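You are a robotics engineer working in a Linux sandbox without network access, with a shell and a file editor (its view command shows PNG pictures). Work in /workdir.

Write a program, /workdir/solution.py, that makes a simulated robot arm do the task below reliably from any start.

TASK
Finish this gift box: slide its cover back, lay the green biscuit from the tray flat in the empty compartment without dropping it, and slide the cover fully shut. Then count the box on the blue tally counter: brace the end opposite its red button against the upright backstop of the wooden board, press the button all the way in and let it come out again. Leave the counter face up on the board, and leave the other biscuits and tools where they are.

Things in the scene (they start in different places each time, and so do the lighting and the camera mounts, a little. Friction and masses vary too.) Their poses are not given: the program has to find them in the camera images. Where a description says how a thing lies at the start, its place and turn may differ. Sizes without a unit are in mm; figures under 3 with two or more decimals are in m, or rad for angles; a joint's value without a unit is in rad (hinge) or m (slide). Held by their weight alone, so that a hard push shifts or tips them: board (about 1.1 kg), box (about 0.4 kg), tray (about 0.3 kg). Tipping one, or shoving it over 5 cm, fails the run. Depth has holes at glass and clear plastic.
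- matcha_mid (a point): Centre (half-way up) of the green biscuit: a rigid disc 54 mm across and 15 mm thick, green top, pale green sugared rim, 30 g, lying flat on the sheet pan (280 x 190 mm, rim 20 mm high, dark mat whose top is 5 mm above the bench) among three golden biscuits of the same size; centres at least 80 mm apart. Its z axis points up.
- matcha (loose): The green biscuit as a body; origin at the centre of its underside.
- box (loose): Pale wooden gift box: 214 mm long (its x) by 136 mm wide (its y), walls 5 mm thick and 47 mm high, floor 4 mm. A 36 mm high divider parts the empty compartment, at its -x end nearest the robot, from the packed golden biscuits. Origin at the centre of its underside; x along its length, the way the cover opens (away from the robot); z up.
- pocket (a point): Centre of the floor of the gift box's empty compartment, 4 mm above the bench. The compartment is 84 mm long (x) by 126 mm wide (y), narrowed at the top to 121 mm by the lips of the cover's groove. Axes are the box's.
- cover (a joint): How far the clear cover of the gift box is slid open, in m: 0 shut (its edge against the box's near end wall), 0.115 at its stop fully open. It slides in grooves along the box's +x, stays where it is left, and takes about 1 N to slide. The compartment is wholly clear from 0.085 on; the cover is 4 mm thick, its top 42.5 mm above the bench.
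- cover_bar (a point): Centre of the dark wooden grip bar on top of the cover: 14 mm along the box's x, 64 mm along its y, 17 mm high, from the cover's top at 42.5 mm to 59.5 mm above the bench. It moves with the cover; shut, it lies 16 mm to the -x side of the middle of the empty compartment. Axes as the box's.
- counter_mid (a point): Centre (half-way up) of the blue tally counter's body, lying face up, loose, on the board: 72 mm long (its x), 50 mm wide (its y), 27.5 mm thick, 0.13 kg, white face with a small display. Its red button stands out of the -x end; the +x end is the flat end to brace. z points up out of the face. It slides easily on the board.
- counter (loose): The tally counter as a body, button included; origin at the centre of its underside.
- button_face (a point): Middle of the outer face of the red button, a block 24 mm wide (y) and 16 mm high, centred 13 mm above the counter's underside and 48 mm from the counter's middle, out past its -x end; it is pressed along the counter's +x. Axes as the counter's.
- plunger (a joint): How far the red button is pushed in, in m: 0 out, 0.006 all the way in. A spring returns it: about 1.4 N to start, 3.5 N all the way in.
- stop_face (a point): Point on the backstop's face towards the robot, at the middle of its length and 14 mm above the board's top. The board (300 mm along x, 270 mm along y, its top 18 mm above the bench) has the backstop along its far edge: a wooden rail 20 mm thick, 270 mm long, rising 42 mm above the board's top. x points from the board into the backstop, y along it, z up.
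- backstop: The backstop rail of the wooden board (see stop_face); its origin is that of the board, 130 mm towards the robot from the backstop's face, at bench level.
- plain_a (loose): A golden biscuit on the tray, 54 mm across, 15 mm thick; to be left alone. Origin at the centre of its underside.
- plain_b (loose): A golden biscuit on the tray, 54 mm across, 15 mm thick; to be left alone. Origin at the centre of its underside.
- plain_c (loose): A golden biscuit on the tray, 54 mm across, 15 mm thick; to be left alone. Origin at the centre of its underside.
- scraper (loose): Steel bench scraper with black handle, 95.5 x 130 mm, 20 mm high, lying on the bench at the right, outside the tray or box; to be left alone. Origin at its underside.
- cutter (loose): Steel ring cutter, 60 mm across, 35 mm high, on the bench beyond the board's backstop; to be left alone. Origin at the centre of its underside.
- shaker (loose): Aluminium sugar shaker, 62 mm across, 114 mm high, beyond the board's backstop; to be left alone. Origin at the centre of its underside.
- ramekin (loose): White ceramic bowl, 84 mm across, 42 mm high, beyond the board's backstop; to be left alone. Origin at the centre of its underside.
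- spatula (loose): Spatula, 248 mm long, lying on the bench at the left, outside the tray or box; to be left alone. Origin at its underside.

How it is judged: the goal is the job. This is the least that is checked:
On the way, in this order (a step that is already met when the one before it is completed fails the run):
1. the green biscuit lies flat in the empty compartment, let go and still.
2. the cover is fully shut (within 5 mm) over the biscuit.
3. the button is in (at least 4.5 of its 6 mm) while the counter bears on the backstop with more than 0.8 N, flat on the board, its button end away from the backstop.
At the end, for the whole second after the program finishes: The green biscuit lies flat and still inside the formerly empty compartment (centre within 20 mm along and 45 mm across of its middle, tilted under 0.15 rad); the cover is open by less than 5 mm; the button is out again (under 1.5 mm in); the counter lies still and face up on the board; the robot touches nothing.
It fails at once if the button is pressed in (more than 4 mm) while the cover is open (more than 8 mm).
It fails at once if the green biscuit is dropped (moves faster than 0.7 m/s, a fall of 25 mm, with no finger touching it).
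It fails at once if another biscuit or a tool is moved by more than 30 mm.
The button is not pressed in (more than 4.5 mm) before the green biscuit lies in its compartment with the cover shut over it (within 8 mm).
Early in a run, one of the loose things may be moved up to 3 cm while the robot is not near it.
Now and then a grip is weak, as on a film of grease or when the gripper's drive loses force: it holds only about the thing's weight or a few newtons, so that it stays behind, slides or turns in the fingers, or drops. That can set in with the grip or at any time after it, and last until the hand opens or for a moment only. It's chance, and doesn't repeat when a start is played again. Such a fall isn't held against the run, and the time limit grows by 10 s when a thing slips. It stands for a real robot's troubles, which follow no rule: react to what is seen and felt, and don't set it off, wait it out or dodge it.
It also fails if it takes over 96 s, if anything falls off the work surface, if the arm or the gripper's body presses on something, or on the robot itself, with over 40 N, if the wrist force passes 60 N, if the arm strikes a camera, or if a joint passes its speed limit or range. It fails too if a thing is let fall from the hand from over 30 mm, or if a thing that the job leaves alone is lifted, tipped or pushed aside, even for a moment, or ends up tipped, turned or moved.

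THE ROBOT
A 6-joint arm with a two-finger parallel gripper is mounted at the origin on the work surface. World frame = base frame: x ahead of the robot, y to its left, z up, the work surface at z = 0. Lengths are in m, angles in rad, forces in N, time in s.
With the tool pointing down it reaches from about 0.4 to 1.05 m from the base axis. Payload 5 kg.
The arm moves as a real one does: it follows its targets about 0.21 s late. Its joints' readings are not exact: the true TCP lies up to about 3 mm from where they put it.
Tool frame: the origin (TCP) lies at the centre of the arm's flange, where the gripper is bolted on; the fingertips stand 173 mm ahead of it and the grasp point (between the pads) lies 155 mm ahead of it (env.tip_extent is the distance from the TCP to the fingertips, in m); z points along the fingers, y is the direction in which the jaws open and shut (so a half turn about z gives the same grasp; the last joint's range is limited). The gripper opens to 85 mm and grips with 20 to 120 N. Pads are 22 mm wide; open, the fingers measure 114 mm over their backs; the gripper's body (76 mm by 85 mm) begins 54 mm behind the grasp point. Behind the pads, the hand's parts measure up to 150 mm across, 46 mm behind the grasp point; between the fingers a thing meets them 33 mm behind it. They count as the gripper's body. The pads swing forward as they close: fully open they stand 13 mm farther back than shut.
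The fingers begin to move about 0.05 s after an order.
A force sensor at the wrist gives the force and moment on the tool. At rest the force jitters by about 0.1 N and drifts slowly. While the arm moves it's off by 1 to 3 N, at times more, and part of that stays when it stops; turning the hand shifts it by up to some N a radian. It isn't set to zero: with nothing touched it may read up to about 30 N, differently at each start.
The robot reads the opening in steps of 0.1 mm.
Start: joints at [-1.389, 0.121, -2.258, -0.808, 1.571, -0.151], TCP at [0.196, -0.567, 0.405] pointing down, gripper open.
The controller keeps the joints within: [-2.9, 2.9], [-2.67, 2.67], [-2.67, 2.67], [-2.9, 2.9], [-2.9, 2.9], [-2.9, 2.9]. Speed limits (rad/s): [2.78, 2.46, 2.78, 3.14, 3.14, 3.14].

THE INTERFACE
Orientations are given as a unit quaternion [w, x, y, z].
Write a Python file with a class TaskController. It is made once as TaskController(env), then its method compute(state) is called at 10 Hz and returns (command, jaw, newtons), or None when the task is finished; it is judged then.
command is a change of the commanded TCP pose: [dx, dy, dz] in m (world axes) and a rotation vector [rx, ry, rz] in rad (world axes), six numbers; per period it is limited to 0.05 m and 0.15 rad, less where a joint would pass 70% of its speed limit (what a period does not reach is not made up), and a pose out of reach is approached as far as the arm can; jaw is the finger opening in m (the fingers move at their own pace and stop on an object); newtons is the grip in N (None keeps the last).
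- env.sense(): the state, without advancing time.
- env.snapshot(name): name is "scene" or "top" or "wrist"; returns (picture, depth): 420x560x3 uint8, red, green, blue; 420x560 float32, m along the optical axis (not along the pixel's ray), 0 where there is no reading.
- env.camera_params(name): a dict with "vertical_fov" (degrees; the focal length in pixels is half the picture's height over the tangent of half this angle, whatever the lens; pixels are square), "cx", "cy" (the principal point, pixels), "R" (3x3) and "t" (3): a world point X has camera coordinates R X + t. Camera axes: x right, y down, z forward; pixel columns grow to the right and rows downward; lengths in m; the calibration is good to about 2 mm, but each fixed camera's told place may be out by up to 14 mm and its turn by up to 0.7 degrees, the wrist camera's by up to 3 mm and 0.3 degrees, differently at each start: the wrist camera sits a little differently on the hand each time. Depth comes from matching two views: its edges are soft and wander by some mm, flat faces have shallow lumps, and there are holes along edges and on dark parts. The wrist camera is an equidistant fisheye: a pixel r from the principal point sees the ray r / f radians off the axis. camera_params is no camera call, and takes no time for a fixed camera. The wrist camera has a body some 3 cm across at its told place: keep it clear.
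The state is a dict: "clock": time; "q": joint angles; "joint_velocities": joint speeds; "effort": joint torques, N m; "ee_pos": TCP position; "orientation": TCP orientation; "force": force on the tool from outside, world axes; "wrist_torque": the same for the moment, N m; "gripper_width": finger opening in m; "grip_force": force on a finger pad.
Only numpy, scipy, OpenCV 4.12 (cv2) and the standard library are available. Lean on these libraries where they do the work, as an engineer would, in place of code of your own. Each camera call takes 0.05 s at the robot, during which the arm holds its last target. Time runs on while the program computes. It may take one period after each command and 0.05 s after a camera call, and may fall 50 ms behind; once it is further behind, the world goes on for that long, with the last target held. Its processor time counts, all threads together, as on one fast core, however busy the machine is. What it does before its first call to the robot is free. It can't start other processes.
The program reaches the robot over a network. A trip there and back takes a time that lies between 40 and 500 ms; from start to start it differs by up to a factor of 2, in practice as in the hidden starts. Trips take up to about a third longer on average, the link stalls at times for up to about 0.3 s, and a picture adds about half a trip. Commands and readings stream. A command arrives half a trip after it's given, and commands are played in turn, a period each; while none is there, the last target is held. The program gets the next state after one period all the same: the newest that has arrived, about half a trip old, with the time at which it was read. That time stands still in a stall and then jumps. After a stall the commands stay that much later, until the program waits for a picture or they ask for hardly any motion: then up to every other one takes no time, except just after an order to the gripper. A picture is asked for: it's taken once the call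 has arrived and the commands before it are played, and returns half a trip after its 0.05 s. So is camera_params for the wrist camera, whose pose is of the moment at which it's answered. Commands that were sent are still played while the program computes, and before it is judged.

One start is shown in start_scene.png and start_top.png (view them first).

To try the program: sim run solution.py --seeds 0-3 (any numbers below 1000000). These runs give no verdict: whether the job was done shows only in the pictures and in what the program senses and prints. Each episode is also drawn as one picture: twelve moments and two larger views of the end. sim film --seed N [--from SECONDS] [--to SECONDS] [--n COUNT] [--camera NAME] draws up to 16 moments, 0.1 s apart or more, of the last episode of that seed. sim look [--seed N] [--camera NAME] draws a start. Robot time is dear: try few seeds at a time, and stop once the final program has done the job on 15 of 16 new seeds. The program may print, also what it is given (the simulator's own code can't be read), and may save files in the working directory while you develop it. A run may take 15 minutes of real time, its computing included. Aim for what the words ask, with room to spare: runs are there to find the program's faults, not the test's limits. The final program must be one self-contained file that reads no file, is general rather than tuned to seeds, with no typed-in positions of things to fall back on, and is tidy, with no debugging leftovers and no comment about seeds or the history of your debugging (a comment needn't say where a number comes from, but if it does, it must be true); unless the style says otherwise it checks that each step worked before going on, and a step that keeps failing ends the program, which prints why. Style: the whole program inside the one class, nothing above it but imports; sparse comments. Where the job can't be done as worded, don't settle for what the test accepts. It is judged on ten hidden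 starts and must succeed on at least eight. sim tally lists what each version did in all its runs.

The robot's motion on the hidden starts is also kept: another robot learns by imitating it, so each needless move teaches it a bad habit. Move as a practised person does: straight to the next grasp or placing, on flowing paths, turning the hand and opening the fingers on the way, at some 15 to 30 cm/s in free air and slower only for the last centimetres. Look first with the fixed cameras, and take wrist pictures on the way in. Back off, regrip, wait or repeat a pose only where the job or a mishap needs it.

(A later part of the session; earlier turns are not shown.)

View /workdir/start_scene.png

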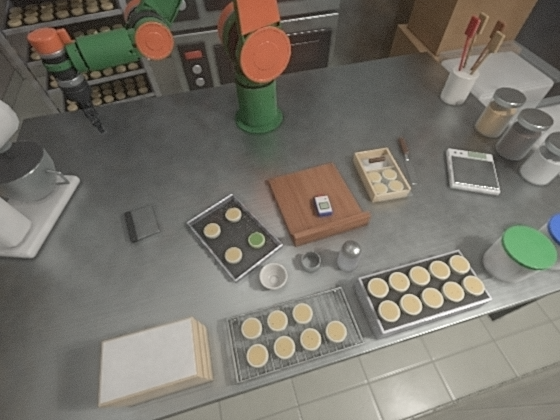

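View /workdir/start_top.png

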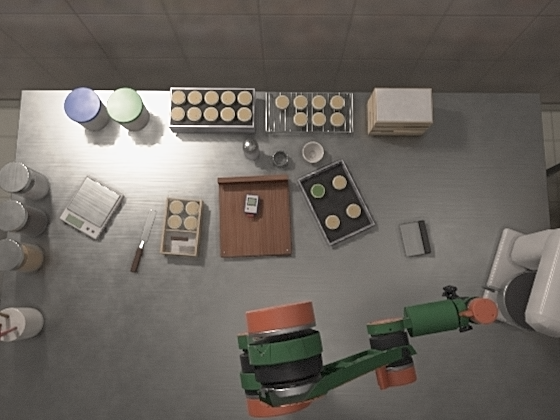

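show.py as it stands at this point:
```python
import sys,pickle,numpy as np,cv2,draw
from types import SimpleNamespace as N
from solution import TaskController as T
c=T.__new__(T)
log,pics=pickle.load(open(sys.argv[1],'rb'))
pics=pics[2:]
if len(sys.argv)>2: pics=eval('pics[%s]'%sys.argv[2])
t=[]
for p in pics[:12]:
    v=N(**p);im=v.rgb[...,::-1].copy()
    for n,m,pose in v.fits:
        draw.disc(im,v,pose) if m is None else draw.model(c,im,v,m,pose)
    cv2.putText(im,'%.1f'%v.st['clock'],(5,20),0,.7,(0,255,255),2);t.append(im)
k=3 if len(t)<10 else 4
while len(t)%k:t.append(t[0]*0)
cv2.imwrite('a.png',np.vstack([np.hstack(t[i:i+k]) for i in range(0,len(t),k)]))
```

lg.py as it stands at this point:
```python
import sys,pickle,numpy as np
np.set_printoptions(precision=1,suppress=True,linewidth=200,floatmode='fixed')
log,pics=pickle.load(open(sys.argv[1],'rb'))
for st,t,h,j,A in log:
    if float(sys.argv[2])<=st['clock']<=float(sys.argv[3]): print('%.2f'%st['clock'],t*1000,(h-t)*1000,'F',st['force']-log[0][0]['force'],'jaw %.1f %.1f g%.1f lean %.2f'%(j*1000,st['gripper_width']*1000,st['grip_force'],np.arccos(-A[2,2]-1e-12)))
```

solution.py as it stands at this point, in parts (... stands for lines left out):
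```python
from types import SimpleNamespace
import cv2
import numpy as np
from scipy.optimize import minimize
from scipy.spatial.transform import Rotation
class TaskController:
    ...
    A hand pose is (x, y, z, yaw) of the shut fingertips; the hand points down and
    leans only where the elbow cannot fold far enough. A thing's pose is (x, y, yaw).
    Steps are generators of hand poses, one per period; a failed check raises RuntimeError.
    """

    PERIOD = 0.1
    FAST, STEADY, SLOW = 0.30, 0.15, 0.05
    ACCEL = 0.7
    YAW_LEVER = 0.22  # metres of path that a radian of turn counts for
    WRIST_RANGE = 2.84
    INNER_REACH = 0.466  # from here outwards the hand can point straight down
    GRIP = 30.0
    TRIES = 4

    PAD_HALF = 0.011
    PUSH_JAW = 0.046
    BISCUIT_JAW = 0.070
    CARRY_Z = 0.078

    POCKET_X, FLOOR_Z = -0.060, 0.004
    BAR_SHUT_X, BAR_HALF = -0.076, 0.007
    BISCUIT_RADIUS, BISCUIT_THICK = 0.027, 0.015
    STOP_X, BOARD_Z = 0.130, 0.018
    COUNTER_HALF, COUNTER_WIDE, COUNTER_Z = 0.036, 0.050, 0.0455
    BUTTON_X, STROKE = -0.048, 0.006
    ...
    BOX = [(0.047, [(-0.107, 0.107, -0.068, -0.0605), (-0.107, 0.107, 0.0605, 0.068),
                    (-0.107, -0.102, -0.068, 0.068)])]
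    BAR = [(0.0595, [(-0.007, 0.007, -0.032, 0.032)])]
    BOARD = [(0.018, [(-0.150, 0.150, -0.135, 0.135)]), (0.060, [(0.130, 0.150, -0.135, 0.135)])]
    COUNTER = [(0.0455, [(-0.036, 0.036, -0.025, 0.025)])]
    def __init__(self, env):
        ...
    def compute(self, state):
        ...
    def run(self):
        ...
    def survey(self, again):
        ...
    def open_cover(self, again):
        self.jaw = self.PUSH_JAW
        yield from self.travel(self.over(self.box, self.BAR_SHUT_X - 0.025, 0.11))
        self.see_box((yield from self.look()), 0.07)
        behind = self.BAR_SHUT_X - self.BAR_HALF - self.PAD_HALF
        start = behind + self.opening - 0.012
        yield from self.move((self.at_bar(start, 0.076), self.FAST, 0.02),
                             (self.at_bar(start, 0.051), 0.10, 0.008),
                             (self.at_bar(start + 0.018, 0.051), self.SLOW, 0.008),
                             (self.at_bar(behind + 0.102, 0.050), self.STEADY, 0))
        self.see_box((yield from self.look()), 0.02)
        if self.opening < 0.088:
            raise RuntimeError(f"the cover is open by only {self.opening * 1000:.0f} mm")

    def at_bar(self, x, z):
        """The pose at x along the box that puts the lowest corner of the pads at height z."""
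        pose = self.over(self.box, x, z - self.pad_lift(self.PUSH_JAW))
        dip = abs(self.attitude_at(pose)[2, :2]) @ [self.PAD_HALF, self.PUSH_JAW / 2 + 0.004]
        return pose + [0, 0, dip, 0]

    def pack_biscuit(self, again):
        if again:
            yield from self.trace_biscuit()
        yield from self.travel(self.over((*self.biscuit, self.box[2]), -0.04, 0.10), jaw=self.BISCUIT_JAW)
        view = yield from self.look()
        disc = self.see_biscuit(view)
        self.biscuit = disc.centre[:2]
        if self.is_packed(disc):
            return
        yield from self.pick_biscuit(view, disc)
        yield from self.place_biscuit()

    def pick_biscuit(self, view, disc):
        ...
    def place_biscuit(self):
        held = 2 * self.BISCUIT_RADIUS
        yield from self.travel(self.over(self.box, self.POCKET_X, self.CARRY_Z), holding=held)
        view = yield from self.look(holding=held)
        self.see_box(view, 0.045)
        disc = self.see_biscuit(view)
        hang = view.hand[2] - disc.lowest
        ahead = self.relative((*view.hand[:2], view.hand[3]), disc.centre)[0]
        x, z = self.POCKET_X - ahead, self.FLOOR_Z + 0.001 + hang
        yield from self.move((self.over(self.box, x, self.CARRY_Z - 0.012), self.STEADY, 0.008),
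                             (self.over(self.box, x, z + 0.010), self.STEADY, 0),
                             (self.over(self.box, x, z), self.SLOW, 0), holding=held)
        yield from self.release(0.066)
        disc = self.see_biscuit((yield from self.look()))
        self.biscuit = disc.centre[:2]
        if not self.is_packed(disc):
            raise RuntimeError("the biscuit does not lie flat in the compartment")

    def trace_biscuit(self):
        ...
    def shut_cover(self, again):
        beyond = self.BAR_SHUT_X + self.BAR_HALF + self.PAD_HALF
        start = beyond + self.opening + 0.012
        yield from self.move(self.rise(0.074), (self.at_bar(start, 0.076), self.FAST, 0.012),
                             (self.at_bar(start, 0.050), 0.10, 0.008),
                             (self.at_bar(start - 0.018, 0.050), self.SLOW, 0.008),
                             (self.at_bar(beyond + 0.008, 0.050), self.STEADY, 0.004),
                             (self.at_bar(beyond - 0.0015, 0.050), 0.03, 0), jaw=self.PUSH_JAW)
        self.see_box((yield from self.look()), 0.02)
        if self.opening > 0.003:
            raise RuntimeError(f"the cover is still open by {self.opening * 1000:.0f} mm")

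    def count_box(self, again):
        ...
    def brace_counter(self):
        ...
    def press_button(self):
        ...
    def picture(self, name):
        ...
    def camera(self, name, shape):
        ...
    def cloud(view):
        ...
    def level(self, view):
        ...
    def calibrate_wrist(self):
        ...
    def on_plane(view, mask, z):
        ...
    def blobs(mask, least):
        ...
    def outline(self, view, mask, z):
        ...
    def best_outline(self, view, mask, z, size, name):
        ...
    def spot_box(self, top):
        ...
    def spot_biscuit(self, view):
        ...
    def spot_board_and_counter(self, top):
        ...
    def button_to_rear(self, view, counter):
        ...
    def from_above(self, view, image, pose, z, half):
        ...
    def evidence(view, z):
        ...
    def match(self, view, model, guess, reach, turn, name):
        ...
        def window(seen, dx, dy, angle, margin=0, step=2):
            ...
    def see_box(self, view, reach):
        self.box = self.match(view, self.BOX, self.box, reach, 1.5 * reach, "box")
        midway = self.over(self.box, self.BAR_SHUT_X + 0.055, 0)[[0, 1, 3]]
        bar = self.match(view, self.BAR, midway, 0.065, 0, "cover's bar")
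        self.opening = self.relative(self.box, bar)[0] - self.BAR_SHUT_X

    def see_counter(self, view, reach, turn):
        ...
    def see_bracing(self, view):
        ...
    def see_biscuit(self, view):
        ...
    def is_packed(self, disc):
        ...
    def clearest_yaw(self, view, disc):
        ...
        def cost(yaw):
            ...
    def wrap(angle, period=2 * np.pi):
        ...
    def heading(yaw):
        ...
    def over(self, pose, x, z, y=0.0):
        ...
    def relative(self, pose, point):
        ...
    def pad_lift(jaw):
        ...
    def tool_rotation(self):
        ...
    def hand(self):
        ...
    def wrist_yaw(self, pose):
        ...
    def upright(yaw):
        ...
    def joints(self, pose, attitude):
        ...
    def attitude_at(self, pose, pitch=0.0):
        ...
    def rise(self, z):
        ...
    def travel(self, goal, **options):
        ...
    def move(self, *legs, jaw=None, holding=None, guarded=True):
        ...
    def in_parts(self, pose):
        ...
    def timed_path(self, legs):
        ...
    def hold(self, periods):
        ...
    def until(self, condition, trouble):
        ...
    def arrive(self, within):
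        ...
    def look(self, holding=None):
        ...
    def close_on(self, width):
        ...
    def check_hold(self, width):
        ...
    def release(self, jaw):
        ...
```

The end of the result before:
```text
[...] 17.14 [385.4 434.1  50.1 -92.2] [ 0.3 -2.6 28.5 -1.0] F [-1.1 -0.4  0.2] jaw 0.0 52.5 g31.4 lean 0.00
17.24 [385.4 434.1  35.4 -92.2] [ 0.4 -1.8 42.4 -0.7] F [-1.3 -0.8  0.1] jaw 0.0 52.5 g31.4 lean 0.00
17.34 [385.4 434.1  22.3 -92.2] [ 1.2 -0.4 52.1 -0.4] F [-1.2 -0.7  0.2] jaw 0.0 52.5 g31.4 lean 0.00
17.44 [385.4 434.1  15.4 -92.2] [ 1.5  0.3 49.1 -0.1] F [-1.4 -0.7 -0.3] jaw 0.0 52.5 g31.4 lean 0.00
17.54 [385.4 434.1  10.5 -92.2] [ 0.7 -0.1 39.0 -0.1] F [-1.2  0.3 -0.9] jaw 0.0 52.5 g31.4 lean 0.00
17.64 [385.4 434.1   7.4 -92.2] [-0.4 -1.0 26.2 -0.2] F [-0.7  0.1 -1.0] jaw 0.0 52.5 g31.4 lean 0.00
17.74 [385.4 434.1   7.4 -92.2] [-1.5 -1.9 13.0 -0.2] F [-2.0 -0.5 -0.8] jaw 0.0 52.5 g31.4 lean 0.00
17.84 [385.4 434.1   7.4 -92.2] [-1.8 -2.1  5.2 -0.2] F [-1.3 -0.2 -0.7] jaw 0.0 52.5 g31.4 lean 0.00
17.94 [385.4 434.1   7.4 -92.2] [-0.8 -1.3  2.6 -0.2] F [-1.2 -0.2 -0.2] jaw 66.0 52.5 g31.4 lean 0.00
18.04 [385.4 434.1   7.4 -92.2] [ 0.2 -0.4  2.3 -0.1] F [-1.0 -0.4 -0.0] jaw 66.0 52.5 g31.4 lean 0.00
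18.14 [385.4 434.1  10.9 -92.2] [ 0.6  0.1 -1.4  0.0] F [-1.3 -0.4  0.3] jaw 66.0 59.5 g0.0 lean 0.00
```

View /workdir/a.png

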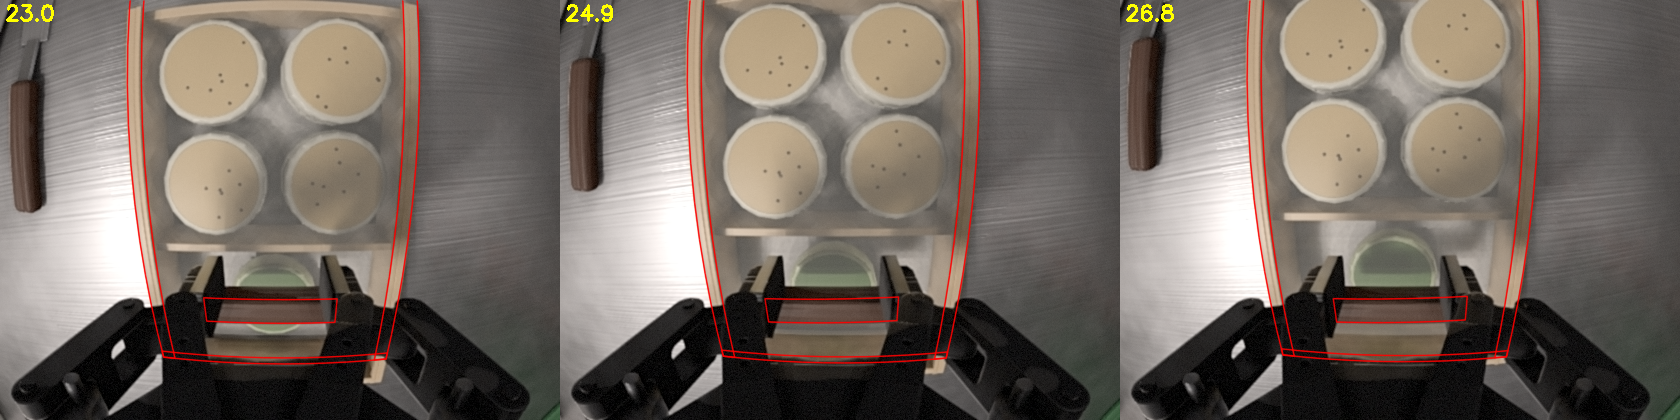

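```bash
cd /workdir; cat > e3.py <<'E'
exec(open('ed.py').read())
between("        start = behind + self.opening","    def at_bar",'''        touch = behind + self.opening
        yield from self.move((self.at_bar(touch - 0.009, 0.080), self.STEADY, 0.015),
                             (self.at_bar(touch - 0.009, 0.068), self.STEADY, 0),
                             (self.at_bar(touch - 0.008, 0.053), self.SLOW, 0.005),
                             (self.at_bar(touch + 0.005, 0.053), self.SLOW, 0.005),
                             (self.at_bar(max(touch + 0.01, behind + 0.098), 0.050), self.slide_speed(again), 0))
        self.see_box((yield from self.look()), 0.05)
        if self.opening < 0.086:
            raise RuntimeError(f"the cover is open by only {self.opening * 1000:.0f} mm")

    def slide_speed(self, again):
        """Pushed briskly, the cover drags the box along."""
        return 0.03 if again else self.SLOW

''')
between("        start = beyond + self.opening","        if self.opening > 0.003",'''        touch = beyond + self.opening
        yield from self.move(self.rise(0.074), (self.at_bar(touch + 0.012, 0.074), self.FAST, 0.012),
                             (self.at_bar(touch + 0.010, 0.051), 0.07, 0.008),
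                             (self.at_bar(beyond - 0.002, 0.051), self.slide_speed(again), 0), jaw=self.PUSH_JAW)
        yield from self.arrive(0.008)
        yield from self.move((self.at_bar(beyond + 0.004, 0.062), self.STEADY, 0.008),
                             (self.over(self.box, beyond + 0.004, 0.105), self.FAST, 0), jaw=self.OPEN_JAW)
        self.see_box((yield from self.look()), 0.05)
''')
s=s.replace("BISCUIT_JAW","OPEN_JAW").replace("jaw=0.070","jaw=self.OPEN_JAW")
rep('''        self.see_box(view, 0.045)
''','''        bar_x = self.BAR_SHUT_X + self.opening
        bar = [(self.BAR[0][0], [(bar_x - self.BAR_HALF, bar_x + self.BAR_HALF, -0.032, 0.032)])]
        self.box = self.match(view, self.BOX + bar, self.box, 0.045, 0.1, "box")
''')
rep("self.box, reach, 1.5 * reach,","self.box, reach, 0.1,")
rep("GRIP = 30.0","GRIP = 25.0")
rep("ACCEL = 0.7","ACCEL = 0.6")
open('solution.py','w').write(s)
E
python3 e3.py; cat solution.py hook.py > dev.py; sim run dev.py --seeds 0-1
```

```text
seed 0: ran (41.09 s, 0.28 s of it while the program computed)
  peaks (forces smoothed over 0.04 s; joint_speed as a share of its limit): {'wrist_N': 11.66, 'joint_speed': 0.24}
  printed:
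    5.3 box [432.3 429.2 -95.7] open 16.0
    8.2 box [436.4 427.8 -95.6] open 93.0
    12.1 disc [ 560.6 -405.8   13.1] tilt 0.004 low 5.5 inbox [ 203.2 -817.9] hand z 100.3
    17.9 disc [376.1 431.2  83.9] tilt 0.003 low 76.3 inbox [-60.   -3.3] hand z 78.3
    19.5 disc [376.9 434.6  12.1] tilt 0.003 low 4.5 inbox [-59.5   0.1] hand z 8.7
    shut_cover: the wrist camera does not see the box
    shut_cover: the wrist camera does not see the box
    35.5 box [364.8 433.4 -87.1] open 70.0
    shut_cover: the cover is still open by 70 mm
    39.7 box [316.1 438.6 -87. ] open 47.0
    shut_cover: the cover is still open by 47 mm
    Stopping: shut_cover failed 4 times.
    /workdir/data/r_1799223024491.pkl
seed 1: ran (46.65 s, 0.29 s of it while the program computed)
  peaks (forces smoothed over 0.04 s; joint_speed as a share of its limit): {'wrist_N': 9.85, 'joint_speed': 0.27}
  printed:
    2.9 box [ 409.4 -320.2   -9.8] open 18.0
    5.7 box [ 434.3 -330.5   -9.7] open 73.0
    open_cover: the cover is open by only 73 mm
    7.5 box [ 431.3 -329.4   -9.8] open 74.0
    9.6 box [ 441.8 -330.5   -9.7] open 86.0
    open_cover: the cover is open by only 86 mm
    11.4 box [ 437.8 -330.5   -9.5] open 89.0
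    13.3 box [ 440.8 -330.5   -9.5] open 97.0
    17.0 disc [447.2 419.7  12.8] tilt 0.004 low 5.2 inbox [-7.000e-01  7.502e+02] hand z 100.2
    22.7 disc [ 380.8 -328.6   83.8] tilt 0.003 low 76.2 inbox [-58.1   2.4] hand z 78.4
    24.1 disc [ 379.  -331.4   12. ] tilt 0.003 low 4.4 inbox [-59.8  -0.4] hand z 9.4
    shut_cover: the wrist camera does not see the box
    shut_cover: the wrist camera does not see the box
    shut_cover: the wrist camera does not see the box
    shut_cover: the wrist camera does not see the box
    Stopping: shut_cover failed 4 times.
    /workdir/data/r_1799223034674.pkl
seed 0 drawn, picture: /workdir/pics/film_32_0.png
seed 1 drawn, picture: /workdir/pics/film_32_1.png
2 run
```

```bash
cd /workdir; python3 show.py data/r_1799223034674.pkl; python3 lg.py data/r_1799223024491.pkl 5.5 8.3;python3 lg.py data/r_1799223024491.pkl 20 24.5; python3 lg.py data/r_1799223034674.pkl 3 5.8
```

View /workdir/a.png

```text
5.58 [345.7 437.6  73.5 -95.7] [  1.9  15.0  36.9 -12.1] F [-1.4 -0.6  0.1] jaw 46.0 46.0 g0.0 lean 0.00
5.68 [345.7 437.5  65.1 -95.7] [ 2.7 15.1 43.2 -8.6] F [-1.0  0.1  1.0] jaw 46.0 46.0 g0.0 lean 0.00
5.78 [346.1 437.5  60.1 -95.7] [ 2.1 11.3 39.9 -5.2] F [-1.0 -0.8  0.9] jaw 46.0 46.0 g0.0 lean 0.00
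5.88 [346.4 437.4  55.1 -95.7] [ 0.4  5.5 31.8 -2.8] F [-1.2 -1.2  0.8] jaw 46.0 46.0 g0.0 lean 0.00
5.98 [349.0 437.2  51.1 -95.7] [-3.6  1.3 22.3 -1.9] F [-1.0 -0.3  0.1] jaw 46.0 46.0 g0.0 lean 0.00
6.08 [353.9 436.7  50.5 -95.7] [-9.7 -0.6 12.6 -1.0] F [-1.4 -0.0 -0.9] jaw 46.0 46.0 g0.0 lean 0.00
6.18 [358.8 436.2  50.5 -95.7] [-14.4  -0.4   7.5  -0.2] F [-1.5 -0.5  0.0] jaw 46.0 46.0 g0.0 lean 0.00
6.28 [363.8 435.8  50.4 -95.7] [-16.9   1.1   5.3   0.5] F [-1.9 -0.3  0.0] jaw 46.0 46.0 g0.0 lean 0.00
6.38 [368.8 435.3  50.2 -95.7] [-18.4   1.7   3.2   0.7] F [-1.4 -0.4 -0.0] jaw 46.0 46.0 g0.0 lean 0.00
6.48 [373.7 434.8  50.0 -95.7] [-18.7   1.8   2.3   0.3] F [-4.6  0.1  0.6] jaw 46.0 46.0 g1.3 lean 0.00
6.58 [378.7 434.3  49.8 -95.7] [-18.7   1.9   2.4  -0.2] F [-2.8 -0.4  1.0] jaw 46.0 46.0 g0.6 lean 0.00
6.68 [383.7 433.9  49.6 -95.7] [-18.6   1.9   2.6  -0.3] F [-2.1 -0.6  1.2] jaw 46.0 46.0 g0.6 lean 0.00
6.78 [388.7 433.4  49.4 -95.7] [-18.7   1.9   2.4  -0.2] F [-2.8 -0.4  1.0] jaw 46.0 46.0 g0.6 lean 0.00
6.88 [393.6 432.9  49.2 -95.7] [-19.0   1.7   1.9  -0.2] F [-2.3 -0.0  1.4] jaw 46.0 46.0 g0.6 lean 0.00
6.98 [398.6 432.4  49.0 -95.7] [-19.2   1.6   1.5  -0.1] F [-2.6 -0.1  1.1] jaw 46.0 46.0 g0.6 lean 0.00
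7.08 [403.6 431.9  48.8 -95.7] [-19.3   1.5   1.3  -0.0] F [-2.5 -0.2  1.1] jaw 46.0 46.0 g0.6 lean 0.00
7.18 [408.5 431.5  48.6 -95.7] [-19.3   1.5   1.3  -0.0] F [-2.6 -0.1  1.2] jaw 46.0 46.0 g0.6 lean 0.00
7.28 [413.5 431.0  48.4 -95.7] [-19.3   1.5   1.4  -0.0] F [-2.3 -0.5  0.9] jaw 46.0 46.0 g0.6 lean 0.00
7.38 [418.5 430.5  48.2 -95.7] [-19.3   1.5   1.4  -0.0] F [-2.5 -0.4  1.1] jaw 46.0 46.0 g0.6 lean 0.00
7.48 [423.5 430.0  48.0 -95.7] [-19.3   1.5   1.3  -0.0] F [-2.3 -0.2  0.9] jaw 46.0 46.0 g0.6 lean 0.00
7.58 [428.4 429.6  47.8 -95.7] [-19.4   1.5   1.3  -0.0] F [-2.1 -0.2  0.7] jaw 46.0 46.0 g0.6 lean 0.00
7.68 [433.4 429.1  47.6 -95.7] [-19.4   1.5   1.3  -0.0] F [-2.9 -0.3  1.1] jaw 46.0 46.0 g0.6 lean 0.00
7.78 [436.3 428.8  47.5 -95.7] [-17.3   1.3   1.2  -0.0] F [-2.3  0.1  0.8] jaw 46.0 46.0 g0.6 lean 0.00
7.88 [436.3 428.8  47.5 -95.7] [-12.3   0.8   1.0  -0.0] F [-2.5 -0.2  1.4] jaw 46.0 46.0 g0.6 lean 0.00
7.98 [436.3 428.8  50.5 -95.7] [-1.0 -0.2 -2.4 -0.6] F [-2.8 -0.6  1.0] jaw 46.0 46.0 g0.6 lean 0.00
8.27 [436.3 428.8  59.4 -95.7] [ -0.4  -0.4 -11.4  -0.3] F [-2.3  0.3  0.8] jaw 46.0 46.0 g0.5 lean 0.00
20.09 [397.2 432.6  73.5 -95.8] [-20.3   1.4 -39.3   0.1] F [-0.8 -0.8 -0.6] jaw 46.0 66.0 g0.0 lean 0.00
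20.19 [416.8 430.7  73.1 -95.8] [-38.9   4.1 -22.9   0.1] F [-1.4 -0.5  0.4] jaw 46.0 59.0 g0.0 lean 0.00
20.29 [441.0 428.4  72.5 -95.8] [-60.4   7.2  -7.6   0.3] F [-1.5  0.2  0.9] jaw 46.0 46.3 g0.0 lean 0.00
20.39 [461.1 426.4  72.0 -95.8] [-73.5   8.4   2.2   2.1] F [-2.0  0.0  1.0] jaw 46.0 46.0 g0.0 lean 0.00
20.49 [475.4 425.0  71.3 -95.8] [-73.7   8.2   5.1   2.1] F [-2.7 -0.3  0.4] jaw 46.0 46.0 g0.0 lean 0.00
20.59 [481.8 424.4  64.3 -95.8] [-60.3   6.3   9.5   0.6] F [-0.8 -0.4 -0.5] jaw 46.0 46.0 g0.0 lean 0.00
20.69 [481.6 424.4  56.4 -95.8] [-39.2   3.5  14.4  -1.4] F [-0.4 -0.3 -0.7] jaw 46.0 46.0 g0.0 lean 0.00
20.79 [478.9 424.7  50.3 -95.8] [-18.0   1.1  19.3  -2.8] F [-0.9 -0.9 -0.0] jaw 46.0 46.0 g0.0 lean 0.00
20.89 [472.6 425.3  48.5 -95.8] [ 1.6 -0.4 20.1 -3.0] F [-0.3 -0.8  0.5] jaw 46.0 46.0 g0.0 lean 0.00
20.99 [467.6 425.8  48.5 -95.8] [11.9 -1.4 15.0 -2.1] F [-0.8 -0.8  0.6] jaw 46.0 46.0 g0.0 lean 0.00
21.09 [462.7 426.3  48.5 -95.8] [16.2 -2.5  7.2 -1.1] F [-0.8 -0.7 -0.4] jaw 46.0 46.0 g0.0 lean 0.00
21.19 [457.8 426.7  48.5 -95.8] [18.3 -2.8  1.3  0.6] F [-0.7 -0.4  0.0] jaw 46.0 46.0 g0.0 lean 0.00
21.29 [452.9 427.2  48.5 -95.8] [18.4 -2.7 -0.6  0.4] F [-0.8  0.6  0.2] jaw 46.0 46.0 g0.2 lean 0.00
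21.39 [448.0 427.7  48.5 -95.8] [18.3 -2.5 -0.1  0.9] F [-0.3 -0.5 -1.0] jaw 46.0 46.0 g0.5 lean 0.00
21.49 [443.1 428.1  48.5 -95.8] [18.9 -2.1  1.1  0.8] F [-0.5 -0.4 -1.1] jaw 46.0 46.0 g0.5 lean 0.00
21.59 [438.2 428.6  48.5 -95.8] [19.4 -1.8  1.7  0.6] F [-0.1 -0.3 -1.0] jaw 46.0 46.0 g0.5 lean 0.00
21.69 [433.3 429.1  48.5 -95.8] [19.5 -1.9  1.4  0.3] F [-0.2 -0.1  1.2] jaw 46.0 46.0 g0.6 lean 0.00
21.79 [428.3 429.6  48.5 -95.8] [19.4 -2.1  0.8  0.2] F [0.1 0.4 1.2] jaw 46.0 46.0 g0.6 lean 0.00
21.89 [423.4 430.0  48.5 -95.8] [19.2 -2.2  0.5  0.1] F [ 0.1 -0.5  1.0] jaw 46.0 46.0 g0.6 lean 0.00
21.99 [418.5 430.5  48.5 -95.8] [19.2 -2.2  0.5  0.1] F [-0.1 -0.3  0.4] jaw 46.0 46.0 g0.6 lean 0.00
22.09 [413.6 431.0  48.5 -95.8] [19.2 -2.2  0.5  0.0] F [-0.0 -0.6 -0.6] jaw 46.0 46.0 g0.5 lean 0.00
22.19 [408.7 431.5  48.5 -95.8] [19.2 -2.3  0.5 -0.0] F [-0.0 -0.2 -1.1] jaw 46.0 46.0 g0.5 lean 0.00
22.29 [403.8 431.9  48.5 -95.8] [19.2 -2.2  0.5 -0.0] F [-0.2 -0.3 -0.8] jaw 46.0 46.0 g0.5 lean 0.00
22.39 [398.9 432.4  48.5 -95.8] [19.2 -2.2  0.5  0.0] F [-0.3 -0.1 -1.1] jaw 46.0 46.0 g0.5 lean 0.00
22.49 [394.0 432.9  48.5 -95.8] [19.2 -2.2  0.5 -0.0] F [-0.6 -0.4 -0.9] jaw 46.0 46.0 g0.4 lean 0.00
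22.59 [389.1 433.3  48.5 -95.8] [19.2 -2.2  0.5 -0.0] F [-0.6 -0.5 -0.5] jaw 46.0 46.0 g0.5 lean 0.00
22.69 [384.2 433.8  48.5 -95.8] [19.3 -2.2  0.5 -0.0] F [-0.3 -0.5 -0.7] jaw 46.0 46.0 g0.5 lean 0.00
22.79 [379.3 434.3  48.5 -95.8] [19.2 -2.2  0.5 -0.0] F [-0.0 -0.3 -1.0] jaw 46.0 46.0 g0.5 lean 0.00
22.89 [376.4 434.6  48.5 -95.8] [17.2 -2.0  0.5 -0.0] F [ 0.1  0.1 -0.9] jaw 46.0 46.0 g0.5 lean 0.00
22.99 [376.4 434.6  48.5 -95.8] [12.3 -1.5  0.5 -0.0] F [-0.6 -0.4 -0.9] jaw 46.0 46.0 g0.5 lean 0.00
23.09 [377.6 434.4  50.6 -95.8] [ 6.3 -1.0 -1.6  0.0] F [-0.4 -0.6 -0.7] jaw 46.0 46.0 g0.5 lean 0.00
23.19 [380.6 434.2  57.0 -95.8] [-1.0 -0.3 -8.0  0.4] F [-1.0 -0.2 -0.5] jaw 46.0 46.0 g0.5 lean 0.00
23.29 [382.4 434.0  68.6 -95.8] [ -5.0   0.0 -19.5   0.6] F [-0.4 -0.0 -0.5] jaw 70.0 46.0 g0.5 lean 0.00
23.39 [382.4 434.0  83.7 -95.8] [ -5.2   0.2 -34.0   0.5] F [-1.2 -0.2 -0.1] jaw 70.0 46.0 g0.0 lean 0.00
23.49 [382.4 434.0  95.5 -95.8] [ -4.9  -0.3 -43.9  -0.2] F [-1.4  0.2 -0.4] jaw 70.0 53.1 g0.0 lean 0.00
23.59 [382.4 434.0 102.6 -95.8] [ -3.0  -0.7 -44.3   0.0] F [-0.4 -0.3 -0.6] jaw 70.0 67.5 g0.0 lean 0.00
23.69 [382.4 434.0 105.0 -95.8] [ -0.8  -0.4 -34.2  -0.8] F [-2.5 -0.7 -0.1] jaw 70.0 69.9 g0.0 lean 0.00
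23.79 [382.4 434.0 105.0 -95.8] [  0.7   0.4 -19.2  -0.8] F [-0.7  0.1  0.4] jaw 70.0 69.9 g0.0 lean 0.00
23.89 [385.2 433.7 104.1 -95.8] [-1.5  1.1  2.9 -0.1] F [-1.2 -0.3  0.4] jaw 46.0 69.9 g0.0 lean 0.00
24.18 [393.7 432.9 101.2 -95.8] [-11.2   0.8   3.5  -0.1] F [-1.2 -0.4  0.1] jaw 46.0 69.9 g0.0 lean 0.00
24.28 [407.9 431.5  96.5 -95.8] [-25.9   1.5   6.8  -0.1] F [-0.9 -0.2  0.0] jaw 46.0 61.8 g0.0 lean 0.00
24.38 [427.7 429.6  89.9 -95.8] [-45.1   2.7  12.9   0.4] F [-1.8 -0.5  0.0] jaw 46.0 47.2 g0.0 lean 0.00
24.48 [450.9 427.4  82.2 -95.8] [-63.8   4.5  20.2   1.0] F [-2.4 -0.5  0.1] jaw 46.0 46.0 g0.0 lean 0.00
3.05 [ 323.0 -325.5   88.3   -2.4] [ -2.9 -14.5  23.3  14.5] F [0.2 0.9 0.0] jaw 46.0 46.0 g0.0 lean 0.02
3.15 [ 324.3 -319.7   75.6   -9.5] [ -3.8 -19.9  35.4  22.6] F [0.3 1.0 0.4] jaw 46.0 46.0 g0.0 lean 0.02
3.25 [ 324.4 -319.4   66.3   -9.8] [ -2.8 -18.1  41.6  18.9] F [0.6 1.0 0.2] jaw 46.0 46.0 g0.0 lean 0.01
3.35 [ 324.7 -319.4   61.2   -9.8] [ -2.1 -12.9  38.2  13.1] F [-0.3  0.4  0.1] jaw 46.0 46.0 g0.0 lean 0.00
3.45 [ 325.0 -319.4   56.3   -9.8] [-1.1 -6.8 31.8  7.6] F [0.4 1.3 0.5] jaw 46.0 46.0 g0.0 lean 0.00
3.55 [ 326.7 -319.4   51.7   -9.8] [-1.8 -2.7 24.9  5.0] F [ 0.6  1.4 -0.4] jaw 46.0 46.0 g0.0 lean 0.00
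3.65 [ 331.3 -319.5   50.5   -9.8] [-7.2  0.0 15.6  3.1] F [ 0.4  1.1 -0.8] jaw 46.0 46.0 g0.0 lean 0.00
3.75 [ 336.3 -319.5   50.5   -9.8] [-13.1   1.9   7.6   1.7] F [ 1.0  1.2 -0.3] jaw 46.0 46.0 g0.0 lean 0.00
3.85 [ 341.2 -319.6   50.4   -9.8] [-18.2   3.4   1.9   0.7] F [ 0.2  1.4 -0.5] jaw 46.0 46.0 g0.0 lean 0.00
3.95 [ 346.2 -319.6   50.2   -9.8] [-20.4   3.1  -0.8  -0.2] F [-0.4  1.1 -0.9] jaw 46.0 46.0 g0.0 lean 0.00
4.05 [ 351.1 -319.7   50.0   -9.8] [-19.7   0.8   0.4  -0.1] F [0.3 1.4 0.1] jaw 46.0 46.0 g0.0 lean 0.00
4.15 [ 356.1 -319.7   49.8   -9.8] [-18.6  -0.7   2.2   0.4] F [0.5 0.8 0.3] jaw 46.0 46.0 g0.0 lean 0.00
4.25 [ 361.0 -319.8   49.6   -9.8] [-18.5  -0.9   2.9   0.6] F [ 0.2  0.7 -0.1] jaw 46.0 46.0 g0.0 lean 0.00
4.35 [ 366.0 -319.8   49.4   -9.8] [-18.6  -0.8   2.8   0.5] F [0.1 1.1 0.1] jaw 46.0 46.0 g0.0 lean 0.00
4.45 [ 370.9 -319.9   49.2   -9.8] [-18.7  -0.8   2.6   0.3] F [0.1 0.8 0.1] jaw 46.0 46.0 g0.0 lean 0.00
4.55 [ 375.9 -319.9   49.0   -9.8] [-18.9  -0.6   2.1   0.1] F [-0.5  0.9  1.3] jaw 46.0 46.0 g0.6 lean 0.00
4.65 [ 380.8 -320.0   48.8   -9.8] [-19.2  -0.4   1.6  -0.0] F [-0.6  0.3  1.2] jaw 46.0 46.0 g0.6 lean 0.00
4.75 [ 385.8 -320.0   48.6   -9.8] [-19.3  -0.3   1.4  -0.1] F [-0.7  1.0  1.2] jaw 46.0 46.0 g0.6 lean 0.00
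4.85 [ 390.7 -320.1   48.4   -9.8] [-19.3  -0.3   1.3  -0.0] F [-0.6  0.9  1.3] jaw 46.0 46.0 g0.6 lean 0.00
4.95 [ 395.7 -320.1   48.2   -9.8] [-19.3  -0.3   1.4  -0.0] F [-1.1  0.5  0.8] jaw 46.0 46.0 g0.6 lean 0.00
5.05 [ 400.6 -320.1   48.0   -9.8] [-19.3  -0.3   1.4   0.0] F [-1.3  0.9  1.1] jaw 46.0 46.0 g0.6 lean 0.00
5.15 [ 405.6 -320.2   47.8   -9.8] [-19.3  -0.3   1.3  -0.0] F [-0.8  0.9  1.4] jaw 46.0 46.0 g0.6 lean 0.00
5.25 [ 410.5 -320.2   47.7   -9.8] [-19.3  -0.3   1.3  -0.0] F [-1.0  1.3  0.5] jaw 46.0 46.0 g0.6 lean 0.00
5.35 [ 413.4 -320.3   47.5   -9.8] [-17.2  -0.3   1.2  -0.0] F [-1.0  0.4  1.1] jaw 46.0 46.0 g0.6 lean 0.00
5.45 [ 413.4 -320.3   47.5   -9.8] [-12.3  -0.3   1.0   0.0] F [-0.9  0.7  0.9] jaw 46.0 46.0 g0.6 lean 0.00
5.55 [ 413.4 -320.3   50.0   -9.8] [-0.9 -0.5 -1.8  0.7] F [-0.4  1.0  1.1] jaw 46.0 46.0 g0.6 lean 0.00
```

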